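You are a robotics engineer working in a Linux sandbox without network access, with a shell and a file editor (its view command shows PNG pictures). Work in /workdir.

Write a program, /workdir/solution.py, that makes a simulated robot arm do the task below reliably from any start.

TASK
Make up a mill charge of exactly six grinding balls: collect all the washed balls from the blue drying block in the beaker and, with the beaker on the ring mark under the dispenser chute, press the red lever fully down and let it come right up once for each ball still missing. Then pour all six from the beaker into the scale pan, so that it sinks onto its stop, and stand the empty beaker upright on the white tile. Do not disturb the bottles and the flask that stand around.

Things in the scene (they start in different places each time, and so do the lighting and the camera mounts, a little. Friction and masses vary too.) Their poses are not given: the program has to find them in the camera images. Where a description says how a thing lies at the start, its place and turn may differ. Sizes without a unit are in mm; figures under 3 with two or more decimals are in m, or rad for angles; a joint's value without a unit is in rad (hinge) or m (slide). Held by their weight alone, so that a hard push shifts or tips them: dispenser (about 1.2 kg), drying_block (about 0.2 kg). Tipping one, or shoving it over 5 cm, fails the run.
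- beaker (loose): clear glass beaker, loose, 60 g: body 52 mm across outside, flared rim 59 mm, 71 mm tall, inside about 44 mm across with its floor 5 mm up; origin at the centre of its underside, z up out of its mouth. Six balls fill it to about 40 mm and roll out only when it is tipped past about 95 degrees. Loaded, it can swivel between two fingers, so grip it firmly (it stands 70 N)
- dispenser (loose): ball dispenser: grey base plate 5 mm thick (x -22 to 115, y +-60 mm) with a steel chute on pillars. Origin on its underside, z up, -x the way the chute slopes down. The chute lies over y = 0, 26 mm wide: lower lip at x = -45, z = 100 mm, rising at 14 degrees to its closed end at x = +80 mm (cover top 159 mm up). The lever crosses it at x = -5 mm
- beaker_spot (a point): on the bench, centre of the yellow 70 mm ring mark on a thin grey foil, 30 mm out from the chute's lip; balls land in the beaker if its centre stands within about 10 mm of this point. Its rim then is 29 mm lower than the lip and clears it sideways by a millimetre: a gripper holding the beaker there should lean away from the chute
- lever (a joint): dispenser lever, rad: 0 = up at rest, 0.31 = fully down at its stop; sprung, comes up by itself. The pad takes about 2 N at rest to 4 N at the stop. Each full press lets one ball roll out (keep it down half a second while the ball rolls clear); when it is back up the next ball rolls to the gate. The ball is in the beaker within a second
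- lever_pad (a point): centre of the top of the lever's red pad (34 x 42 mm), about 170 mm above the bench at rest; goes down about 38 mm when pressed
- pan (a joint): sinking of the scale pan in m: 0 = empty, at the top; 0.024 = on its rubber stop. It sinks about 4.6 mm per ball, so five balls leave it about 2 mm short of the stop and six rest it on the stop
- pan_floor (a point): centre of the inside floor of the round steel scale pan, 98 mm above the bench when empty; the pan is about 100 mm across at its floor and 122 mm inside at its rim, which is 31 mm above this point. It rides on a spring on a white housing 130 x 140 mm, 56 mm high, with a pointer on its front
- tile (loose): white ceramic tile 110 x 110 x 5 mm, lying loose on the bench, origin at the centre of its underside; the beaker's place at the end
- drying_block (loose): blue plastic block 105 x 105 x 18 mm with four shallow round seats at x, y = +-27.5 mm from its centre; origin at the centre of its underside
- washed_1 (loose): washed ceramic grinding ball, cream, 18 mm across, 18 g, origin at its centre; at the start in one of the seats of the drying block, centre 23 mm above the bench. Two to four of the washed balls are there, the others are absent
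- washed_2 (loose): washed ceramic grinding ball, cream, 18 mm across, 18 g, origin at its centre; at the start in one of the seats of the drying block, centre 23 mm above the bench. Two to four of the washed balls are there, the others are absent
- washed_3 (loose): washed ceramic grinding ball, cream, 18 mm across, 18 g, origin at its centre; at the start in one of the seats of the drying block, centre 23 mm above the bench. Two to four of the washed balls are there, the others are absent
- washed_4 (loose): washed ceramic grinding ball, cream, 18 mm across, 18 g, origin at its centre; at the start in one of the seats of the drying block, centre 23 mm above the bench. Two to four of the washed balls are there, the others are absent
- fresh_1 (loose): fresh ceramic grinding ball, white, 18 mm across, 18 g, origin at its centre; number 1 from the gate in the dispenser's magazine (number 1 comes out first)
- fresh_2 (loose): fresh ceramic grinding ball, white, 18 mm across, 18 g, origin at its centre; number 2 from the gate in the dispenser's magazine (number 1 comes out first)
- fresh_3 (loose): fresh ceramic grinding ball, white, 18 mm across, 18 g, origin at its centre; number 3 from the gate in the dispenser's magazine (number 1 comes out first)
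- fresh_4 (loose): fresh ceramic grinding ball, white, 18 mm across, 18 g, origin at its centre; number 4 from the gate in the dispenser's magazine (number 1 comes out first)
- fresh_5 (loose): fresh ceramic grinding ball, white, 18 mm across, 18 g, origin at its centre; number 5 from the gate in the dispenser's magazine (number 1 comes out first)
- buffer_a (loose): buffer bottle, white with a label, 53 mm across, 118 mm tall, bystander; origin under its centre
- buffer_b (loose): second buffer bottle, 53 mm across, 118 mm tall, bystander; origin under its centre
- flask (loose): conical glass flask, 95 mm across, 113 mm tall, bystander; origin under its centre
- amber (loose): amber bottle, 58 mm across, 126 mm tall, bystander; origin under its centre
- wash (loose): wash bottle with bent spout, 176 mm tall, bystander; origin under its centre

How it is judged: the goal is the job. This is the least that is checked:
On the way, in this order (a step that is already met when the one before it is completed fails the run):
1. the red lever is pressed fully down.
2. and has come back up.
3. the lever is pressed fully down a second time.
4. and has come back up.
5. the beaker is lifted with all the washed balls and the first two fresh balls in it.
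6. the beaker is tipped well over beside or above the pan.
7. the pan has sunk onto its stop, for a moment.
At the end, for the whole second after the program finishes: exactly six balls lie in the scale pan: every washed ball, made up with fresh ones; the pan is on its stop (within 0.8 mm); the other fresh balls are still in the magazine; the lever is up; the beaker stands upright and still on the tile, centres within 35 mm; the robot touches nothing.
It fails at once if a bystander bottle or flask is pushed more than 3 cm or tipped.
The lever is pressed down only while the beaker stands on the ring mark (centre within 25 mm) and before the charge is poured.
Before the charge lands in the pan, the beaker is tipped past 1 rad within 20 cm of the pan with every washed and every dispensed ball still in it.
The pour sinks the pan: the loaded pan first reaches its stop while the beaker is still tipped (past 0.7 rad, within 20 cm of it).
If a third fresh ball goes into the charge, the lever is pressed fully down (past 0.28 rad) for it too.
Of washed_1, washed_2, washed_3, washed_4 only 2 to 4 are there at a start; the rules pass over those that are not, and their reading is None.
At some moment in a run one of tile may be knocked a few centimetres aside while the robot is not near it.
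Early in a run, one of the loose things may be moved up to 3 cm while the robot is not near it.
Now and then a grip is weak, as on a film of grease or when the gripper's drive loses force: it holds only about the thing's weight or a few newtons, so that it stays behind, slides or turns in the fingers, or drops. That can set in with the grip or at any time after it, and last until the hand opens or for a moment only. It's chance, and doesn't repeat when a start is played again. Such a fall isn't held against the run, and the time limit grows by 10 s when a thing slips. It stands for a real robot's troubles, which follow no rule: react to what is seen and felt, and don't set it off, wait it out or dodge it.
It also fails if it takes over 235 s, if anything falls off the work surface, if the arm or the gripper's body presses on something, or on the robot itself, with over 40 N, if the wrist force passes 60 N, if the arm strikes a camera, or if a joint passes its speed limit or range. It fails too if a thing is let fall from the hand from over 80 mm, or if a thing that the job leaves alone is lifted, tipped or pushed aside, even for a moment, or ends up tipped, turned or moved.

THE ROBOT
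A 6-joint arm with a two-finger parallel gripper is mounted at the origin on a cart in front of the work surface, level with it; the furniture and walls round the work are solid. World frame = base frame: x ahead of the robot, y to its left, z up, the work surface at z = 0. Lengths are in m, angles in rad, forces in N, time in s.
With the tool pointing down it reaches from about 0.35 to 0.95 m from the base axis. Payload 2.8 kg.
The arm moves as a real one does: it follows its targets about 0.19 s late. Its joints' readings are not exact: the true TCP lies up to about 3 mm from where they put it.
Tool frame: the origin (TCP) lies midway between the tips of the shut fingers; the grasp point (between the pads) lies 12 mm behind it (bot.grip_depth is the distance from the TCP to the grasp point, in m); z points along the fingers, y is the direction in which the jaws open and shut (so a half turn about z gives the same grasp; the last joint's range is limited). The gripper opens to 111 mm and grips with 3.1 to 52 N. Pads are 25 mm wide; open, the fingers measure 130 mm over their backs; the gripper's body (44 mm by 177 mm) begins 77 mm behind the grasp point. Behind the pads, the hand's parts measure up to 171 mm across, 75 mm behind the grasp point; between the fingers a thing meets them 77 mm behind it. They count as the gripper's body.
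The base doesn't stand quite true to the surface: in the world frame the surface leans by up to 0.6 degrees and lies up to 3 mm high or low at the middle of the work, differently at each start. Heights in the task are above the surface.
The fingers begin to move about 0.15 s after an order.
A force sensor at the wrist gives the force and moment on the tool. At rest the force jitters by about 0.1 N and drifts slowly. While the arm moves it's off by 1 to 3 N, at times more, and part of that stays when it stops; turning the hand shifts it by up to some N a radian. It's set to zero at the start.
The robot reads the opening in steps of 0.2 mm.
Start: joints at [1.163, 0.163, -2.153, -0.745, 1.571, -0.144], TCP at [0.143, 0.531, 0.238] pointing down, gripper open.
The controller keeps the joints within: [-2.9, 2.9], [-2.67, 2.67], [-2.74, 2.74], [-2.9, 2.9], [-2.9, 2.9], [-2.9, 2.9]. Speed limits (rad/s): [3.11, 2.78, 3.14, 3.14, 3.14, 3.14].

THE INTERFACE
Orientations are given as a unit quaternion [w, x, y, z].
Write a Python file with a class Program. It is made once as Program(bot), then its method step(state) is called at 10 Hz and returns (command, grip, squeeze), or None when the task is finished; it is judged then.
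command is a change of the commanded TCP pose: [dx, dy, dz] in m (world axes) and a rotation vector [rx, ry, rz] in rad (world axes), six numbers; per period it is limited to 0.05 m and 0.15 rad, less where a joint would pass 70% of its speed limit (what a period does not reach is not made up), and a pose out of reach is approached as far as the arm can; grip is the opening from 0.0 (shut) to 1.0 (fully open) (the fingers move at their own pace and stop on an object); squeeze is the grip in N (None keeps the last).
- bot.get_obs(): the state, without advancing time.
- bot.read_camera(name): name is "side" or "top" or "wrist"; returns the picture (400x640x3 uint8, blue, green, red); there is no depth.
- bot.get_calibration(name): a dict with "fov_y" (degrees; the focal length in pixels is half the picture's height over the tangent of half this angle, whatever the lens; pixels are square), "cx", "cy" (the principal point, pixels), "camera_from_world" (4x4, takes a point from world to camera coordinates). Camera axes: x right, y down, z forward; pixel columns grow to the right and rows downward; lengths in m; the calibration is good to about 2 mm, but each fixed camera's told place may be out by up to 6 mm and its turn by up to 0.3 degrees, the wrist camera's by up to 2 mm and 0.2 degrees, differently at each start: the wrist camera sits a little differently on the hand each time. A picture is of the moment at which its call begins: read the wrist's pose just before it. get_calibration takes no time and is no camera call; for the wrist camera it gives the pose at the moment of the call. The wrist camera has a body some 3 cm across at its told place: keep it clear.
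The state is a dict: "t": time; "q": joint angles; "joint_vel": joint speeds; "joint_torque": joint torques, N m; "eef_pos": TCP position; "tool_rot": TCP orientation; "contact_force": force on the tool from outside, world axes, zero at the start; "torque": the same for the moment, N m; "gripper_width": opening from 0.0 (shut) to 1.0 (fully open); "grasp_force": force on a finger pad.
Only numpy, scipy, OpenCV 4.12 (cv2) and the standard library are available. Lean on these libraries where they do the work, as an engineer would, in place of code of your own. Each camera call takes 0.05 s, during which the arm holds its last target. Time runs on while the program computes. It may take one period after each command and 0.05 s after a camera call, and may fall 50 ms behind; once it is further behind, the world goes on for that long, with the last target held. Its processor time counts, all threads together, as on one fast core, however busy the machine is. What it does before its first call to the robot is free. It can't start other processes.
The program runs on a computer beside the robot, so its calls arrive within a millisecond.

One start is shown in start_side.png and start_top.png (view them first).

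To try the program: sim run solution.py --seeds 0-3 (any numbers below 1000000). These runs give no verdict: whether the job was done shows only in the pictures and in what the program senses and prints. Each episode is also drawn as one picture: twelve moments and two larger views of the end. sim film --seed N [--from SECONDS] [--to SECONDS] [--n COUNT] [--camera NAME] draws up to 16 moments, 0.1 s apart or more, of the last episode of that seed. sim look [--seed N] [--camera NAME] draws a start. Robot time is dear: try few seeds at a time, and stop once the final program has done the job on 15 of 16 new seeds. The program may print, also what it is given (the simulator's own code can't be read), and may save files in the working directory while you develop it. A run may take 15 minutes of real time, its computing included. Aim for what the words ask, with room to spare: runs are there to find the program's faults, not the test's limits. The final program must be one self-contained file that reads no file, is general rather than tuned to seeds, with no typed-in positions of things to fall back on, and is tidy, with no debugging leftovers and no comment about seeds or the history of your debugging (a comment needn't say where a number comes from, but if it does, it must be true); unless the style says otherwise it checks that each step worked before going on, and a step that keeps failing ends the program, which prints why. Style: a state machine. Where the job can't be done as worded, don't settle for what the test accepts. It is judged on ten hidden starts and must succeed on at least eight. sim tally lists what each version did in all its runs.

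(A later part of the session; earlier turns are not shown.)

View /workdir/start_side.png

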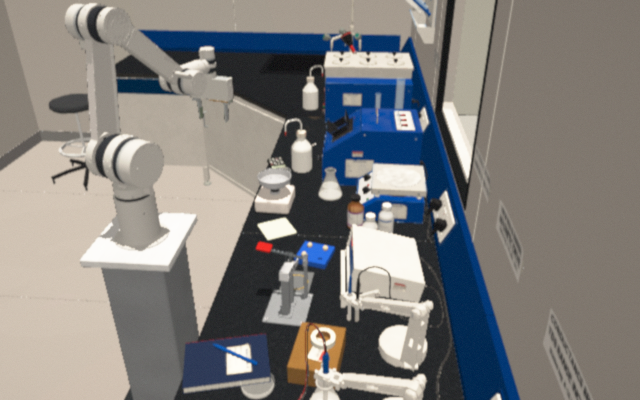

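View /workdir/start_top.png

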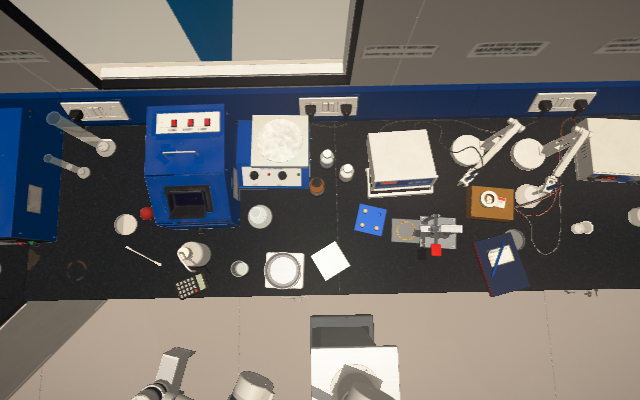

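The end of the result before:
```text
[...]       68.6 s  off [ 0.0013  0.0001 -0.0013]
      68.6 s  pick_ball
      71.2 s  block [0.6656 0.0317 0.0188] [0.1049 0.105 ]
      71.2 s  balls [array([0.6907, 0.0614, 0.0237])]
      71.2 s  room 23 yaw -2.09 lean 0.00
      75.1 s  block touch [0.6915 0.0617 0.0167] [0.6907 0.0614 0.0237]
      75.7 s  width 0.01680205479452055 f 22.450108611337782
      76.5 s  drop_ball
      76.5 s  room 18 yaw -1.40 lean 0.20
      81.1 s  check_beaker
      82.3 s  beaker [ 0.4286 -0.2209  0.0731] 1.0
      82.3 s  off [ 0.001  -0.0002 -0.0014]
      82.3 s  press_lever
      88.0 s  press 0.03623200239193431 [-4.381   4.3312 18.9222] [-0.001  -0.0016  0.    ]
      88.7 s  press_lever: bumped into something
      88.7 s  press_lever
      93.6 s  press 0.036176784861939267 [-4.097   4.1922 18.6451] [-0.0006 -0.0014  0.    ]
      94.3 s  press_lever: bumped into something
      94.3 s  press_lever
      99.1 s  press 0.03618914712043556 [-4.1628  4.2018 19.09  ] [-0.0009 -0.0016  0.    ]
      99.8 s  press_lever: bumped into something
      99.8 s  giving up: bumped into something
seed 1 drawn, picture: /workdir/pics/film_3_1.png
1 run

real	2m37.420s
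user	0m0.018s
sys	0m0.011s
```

```bash
cd /workdir; cat > L.py <<'E'
import pickle,glob,cv2,numpy as np,sys
np.set_printoptions(precision=4,suppress=True,linewidth=200)
def load(i=-1): return pickle.load(open(sorted(glob.glob('/workdir/d/run_*'))[i],'rb'))
def trace(log,a,b):
    for l in log:
        if a<=l['t']<=b: print('%.2f'%l['t'],l['tp'],l['eef_pos'],np.round(l['contact_force'],1),'w %.1f f %.1f'%(l['gripper_width']*111,l['grasp_force']))
def sheet(ims,cols,name,scale=1):
    ims=[cv2.resize(i,None,fx=scale,fy=scale,interpolation=cv2.INTER_AREA if scale<1 else cv2.INTER_CUBIC) for i in ims]
    while len(ims)%cols: ims.append(ims[0]*0)
    cv2.imwrite(name,np.vstack([np.hstack(ims[i:i+cols]) for i in range(0,len(ims),cols)]))
def lab(s,im=None):
    im=(s['im'] if im is None else im).copy(); cv2.putText(im,'%.1f %s'%(s['t'],s['state']),(3,14),0,.5,(0,0,255),1); return im
E
python3 -c "
from L import *
log,sh,m=load()
trace(log,21.2,22.6);print();trace(log,47.2,48.6);print();trace(log,85.3,88.3)
w=[s for s in sh if s['cam']=='wrist']
sheet([lab(s) for s in w if s['hold'] is None][:15],3,'a.png')
sheet([lab(s) for s in w if s['hold']],3,'b.png')
"
```

View /workdir/a.png

View /workdir/b.png

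```text
21.23 [ 0.4278 -0.2262  0.0404] [ 0.427  -0.2253  0.0433] [-0.7  0.5 -1.1] w 52.0 f 49.9
21.33 [ 0.4278 -0.2262  0.0394] [ 0.4262 -0.225   0.0415] [-0.2  0.9 -0.5] w 52.0 f 49.9
21.43 [ 0.4278 -0.2262  0.0384] [ 0.4258 -0.2248  0.0399] [-0.4  0.7 -0.3] w 52.0 f 49.9
21.53 [ 0.4278 -0.2262  0.0374] [ 0.4267 -0.2252  0.0392] [-0.9  0.9 -0.2] w 52.0 f 49.9
21.63 [ 0.4278 -0.2262  0.0364] [ 0.4273 -0.2255  0.0385] [ 0.   0.5 -0.4] w 52.0 f 49.9
21.73 [ 0.4278 -0.2262  0.0354] [ 0.4278 -0.2258  0.0381] [-1.   1.2  6.4] w 52.0 f 49.8
21.88 [ 0.4278 -0.2262  0.0381] [ 0.4284 -0.2262  0.038 ] [-2.5  2.5 15.4] w 52.0 f 49.6
21.98 [ 0.4278 -0.2262  0.0381] [ 0.4284 -0.2261  0.038 ] [-2.5  2.6 15. ] w 52.0 f 49.6
22.08 [ 0.4278 -0.2262  0.0381] [ 0.4283 -0.226   0.0378] [-0.7  1.3 -1.3] w 54.6 f 0.2
22.18 [ 0.4278 -0.2262  0.0381] [ 0.4284 -0.226   0.0378] [-0.4  1.   0.2] w 65.2 f 0.0
22.28 [ 0.4278 -0.2262  0.0381] [ 0.428  -0.2258  0.0371] [-0.2  0.7  0.1] w 75.6 f 0.0
22.38 [ 0.4278 -0.2262  0.0381] [ 0.4282 -0.2259  0.0376] [-0.4  0.4  0.2] w 77.8 f 0.0
22.48 [ 0.4278 -0.2262  0.0381] [ 0.4287 -0.2261  0.0386] [-0.2  0.5  0.2] w 78.0 f 0.0
22.58 [ 0.4277 -0.2244  0.0413] [ 0.4289 -0.2263  0.0391] [-0.2  0.8  0.2] w 78.0 f 0.0

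47.28 [0.6752 0.0069 0.0177] [0.6755 0.0074 0.0202] [-0.5  0.9  0.4] w 36.0 f 0.0
47.38 [0.6752 0.0069 0.0167] [0.6754 0.0074 0.0191] [-0.5  0.2  0.2] w 36.0 f 0.0
47.48 [0.6752 0.0069 0.0157] [0.6753 0.0074 0.018 ] [-0.3  0.2  0.1] w 36.0 f 0.0
47.58 [0.6752 0.0069 0.0147] [0.6754 0.0074 0.0171] [-0.4 -0.1  0. ] w 36.0 f 0.0
47.68 [0.6752 0.0069 0.0137] [0.6761 0.0073 0.0169] [-4.4  1.1 11.4] w 36.0 f 5.5
47.78 [0.6752 0.0069 0.0169] [0.6768 0.0072 0.017 ] [-5.7  1.5 16.2] w 36.0 f 7.8
47.88 [0.6752 0.0069 0.0179] [0.6769 0.0072 0.017 ] [-5.   1.2 15. ] w 36.0 f 7.3
47.98 [0.6752 0.0069 0.0179] [0.6769 0.0072 0.017 ] [-5.   1.3 15.1] w 36.0 f 7.3
48.08 [0.6752 0.0069 0.0179] [0.6769 0.0072 0.017 ] [-4.5  0.6 13.9] w 33.4 f 6.9
48.18 [0.6752 0.0069 0.0179] [0.6769 0.0072 0.017 ] [-4.2  0.7 10.4] w 22.8 f 5.6
48.28 [0.6752 0.0069 0.0179] [0.6768 0.0072 0.0169] [-3.1  0.6  8.4] w 16.8 f 22.4
48.38 [0.6752 0.0069 0.0179] [0.6768 0.0072 0.0169] [-3.4  0.6  8.7] w 16.8 f 22.5
48.48 [0.6752 0.0069 0.0206] [0.6768 0.0073 0.0169] [0.  0.6 6.6] w 17.2 f 6.8
48.58 [0.6752 0.0069 0.0272] [0.6766 0.0072 0.017 ] [0.3 0.3 0.4] w 17.9 f 0.3

85.33 [ 0.3628 -0.2945  0.1759] [ 0.3627 -0.2923  0.1848] [-1.4  0.6  0.2] w 0.4 f 0.0
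85.43 [ 0.363  -0.2958  0.1706] [ 0.3627 -0.2934  0.18  ] [-0.6  0.5  0. ] w 0.4 f 0.0
85.53 [ 0.3632 -0.2971  0.1654] [ 0.3628 -0.2947  0.1749] [-1.3  1.6  2. ] w 0.4 f 0.8
85.63 [ 0.3634 -0.2983  0.1604] [ 0.3629 -0.296   0.1697] [-2.3  1.   2.8] w 0.4 f 1.0
85.73 [ 0.3636 -0.2994  0.156 ] [ 0.363  -0.2974  0.1646] [-3.5  0.3  3.1] w 0.4 f 1.2
85.83 [ 0.3638 -0.3002  0.1525] [ 0.3631 -0.2985  0.1598] [-4.   0.1  3.5] w 0.4 f 1.4
85.93 [ 0.3639 -0.3008  0.1501] [ 0.3632 -0.2995  0.1557] [-3.7  1.   3.5] w 0.4 f 1.6
86.03 [ 0.3639 -0.301   0.1493] [ 0.3635 -0.3     0.1524] [-3.3  0.4  3.5] w 0.4 f 1.6
86.13 [ 0.364  -0.3013  0.1481] [ 0.3637 -0.3004  0.1506] [-3.7  0.7  3.5] w 0.4 f 1.6
86.23 [ 0.364  -0.3016  0.147 ] [ 0.364  -0.3007  0.1498] [-3.5  1.2  3.8] w 0.4 f 1.6
86.33 [ 0.3641 -0.3019  0.1458] [ 0.3642 -0.301   0.1489] [-3.2  1.5  3.4] w 0.4 f 1.6
86.43 [ 0.3641 -0.3021  0.1446] [ 0.3642 -0.3012  0.1477] [-3.7  1.1  3.4] w 0.4 f 1.7
86.53 [ 0.3642 -0.3024  0.1435] [ 0.3641 -0.3015  0.1463] [-2.8  0.7  3.9] w 0.4 f 1.8
86.63 [ 0.3642 -0.3027  0.1423] [ 0.3641 -0.3018  0.145 ] [-2.6 -0.2  3.2] w 0.4 f 1.9
86.73 [ 0.3643 -0.303   0.1411] [ 0.3641 -0.302   0.1438] [-2.6 -0.6  4.3] w 0.4 f 2.0
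86.83 [ 0.3643 -0.3033  0.14  ] [ 0.3641 -0.3022  0.1426] [-1.8 -1.4  4. ] w 0.4 f 2.1
86.93 [ 0.3644 -0.3036  0.1388] [ 0.3641 -0.3025  0.1415] [-0.8 -2.   4.3] w 0.4 f 2.1
87.03 [ 0.3644 -0.3039  0.1377] [ 0.3642 -0.3026  0.1402] [ 0.1 -2.   5.1] w 0.4 f 2.2
87.13 [ 0.3645 -0.3041  0.1365] [ 0.3644 -0.3029  0.1392] [-1.9  0.3 10.1] w 0.4 f 5.0
87.23 [ 0.3643 -0.3034  0.1394] [ 0.3645 -0.3031  0.1385] [-4.4  4.4 18.2] w 0.4 f 9.0
87.33 [ 0.3643 -0.3034  0.1394] [ 0.3645 -0.3031  0.1385] [-4.2  4.3 18.9] w 0.4 f 9.4
87.43 [ 0.3643 -0.3034  0.1394] [ 0.3645 -0.3031  0.1385] [-4.1  4.  18.9] w 0.4 f 9.4
87.53 [ 0.3643 -0.3034  0.1394] [ 0.3645 -0.3031  0.1385] [-4.2  4.1 19.1] w 0.4 f 9.4
87.63 [ 0.3643 -0.3034  0.1394] [ 0.3645 -0.3031  0.1385] [-4.4  4.2 18.8] w 0.4 f 9.4
87.73 [ 0.3643 -0.3034  0.1394] [ 0.3645 -0.3031  0.1385] [-4.3  4.2 18.9] w 0.4 f 9.4
87.83 [ 0.3643 -0.3034  0.1394] [ 0.3645 -0.3031  0.1385] [-4.3  4.3 19. ] w 0.4 f 9.4
87.93 [ 0.3643 -0.3034  0.1394] [ 0.3645 -0.3032  0.1385] [-4.4  4.1 18.8] w 0.4 f 9.4
88.03 [ 0.3643 -0.3034  0.1394] [ 0.3646 -0.3031  0.1385] [-4.4  4.3 18.9] w 0.4 f 9.4
88.13 [ 0.3643 -0.3031  0.1406] [ 0.3645 -0.3031  0.1385] [-4.7  4.4 17.9] w 0.4 f 8.9
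88.23 [ 0.3626 -0.3013  0.1461] [ 0.3645 -0.3031  0.1391] [-2.6  2.8 11.3] w 0.4 f 5.6
```

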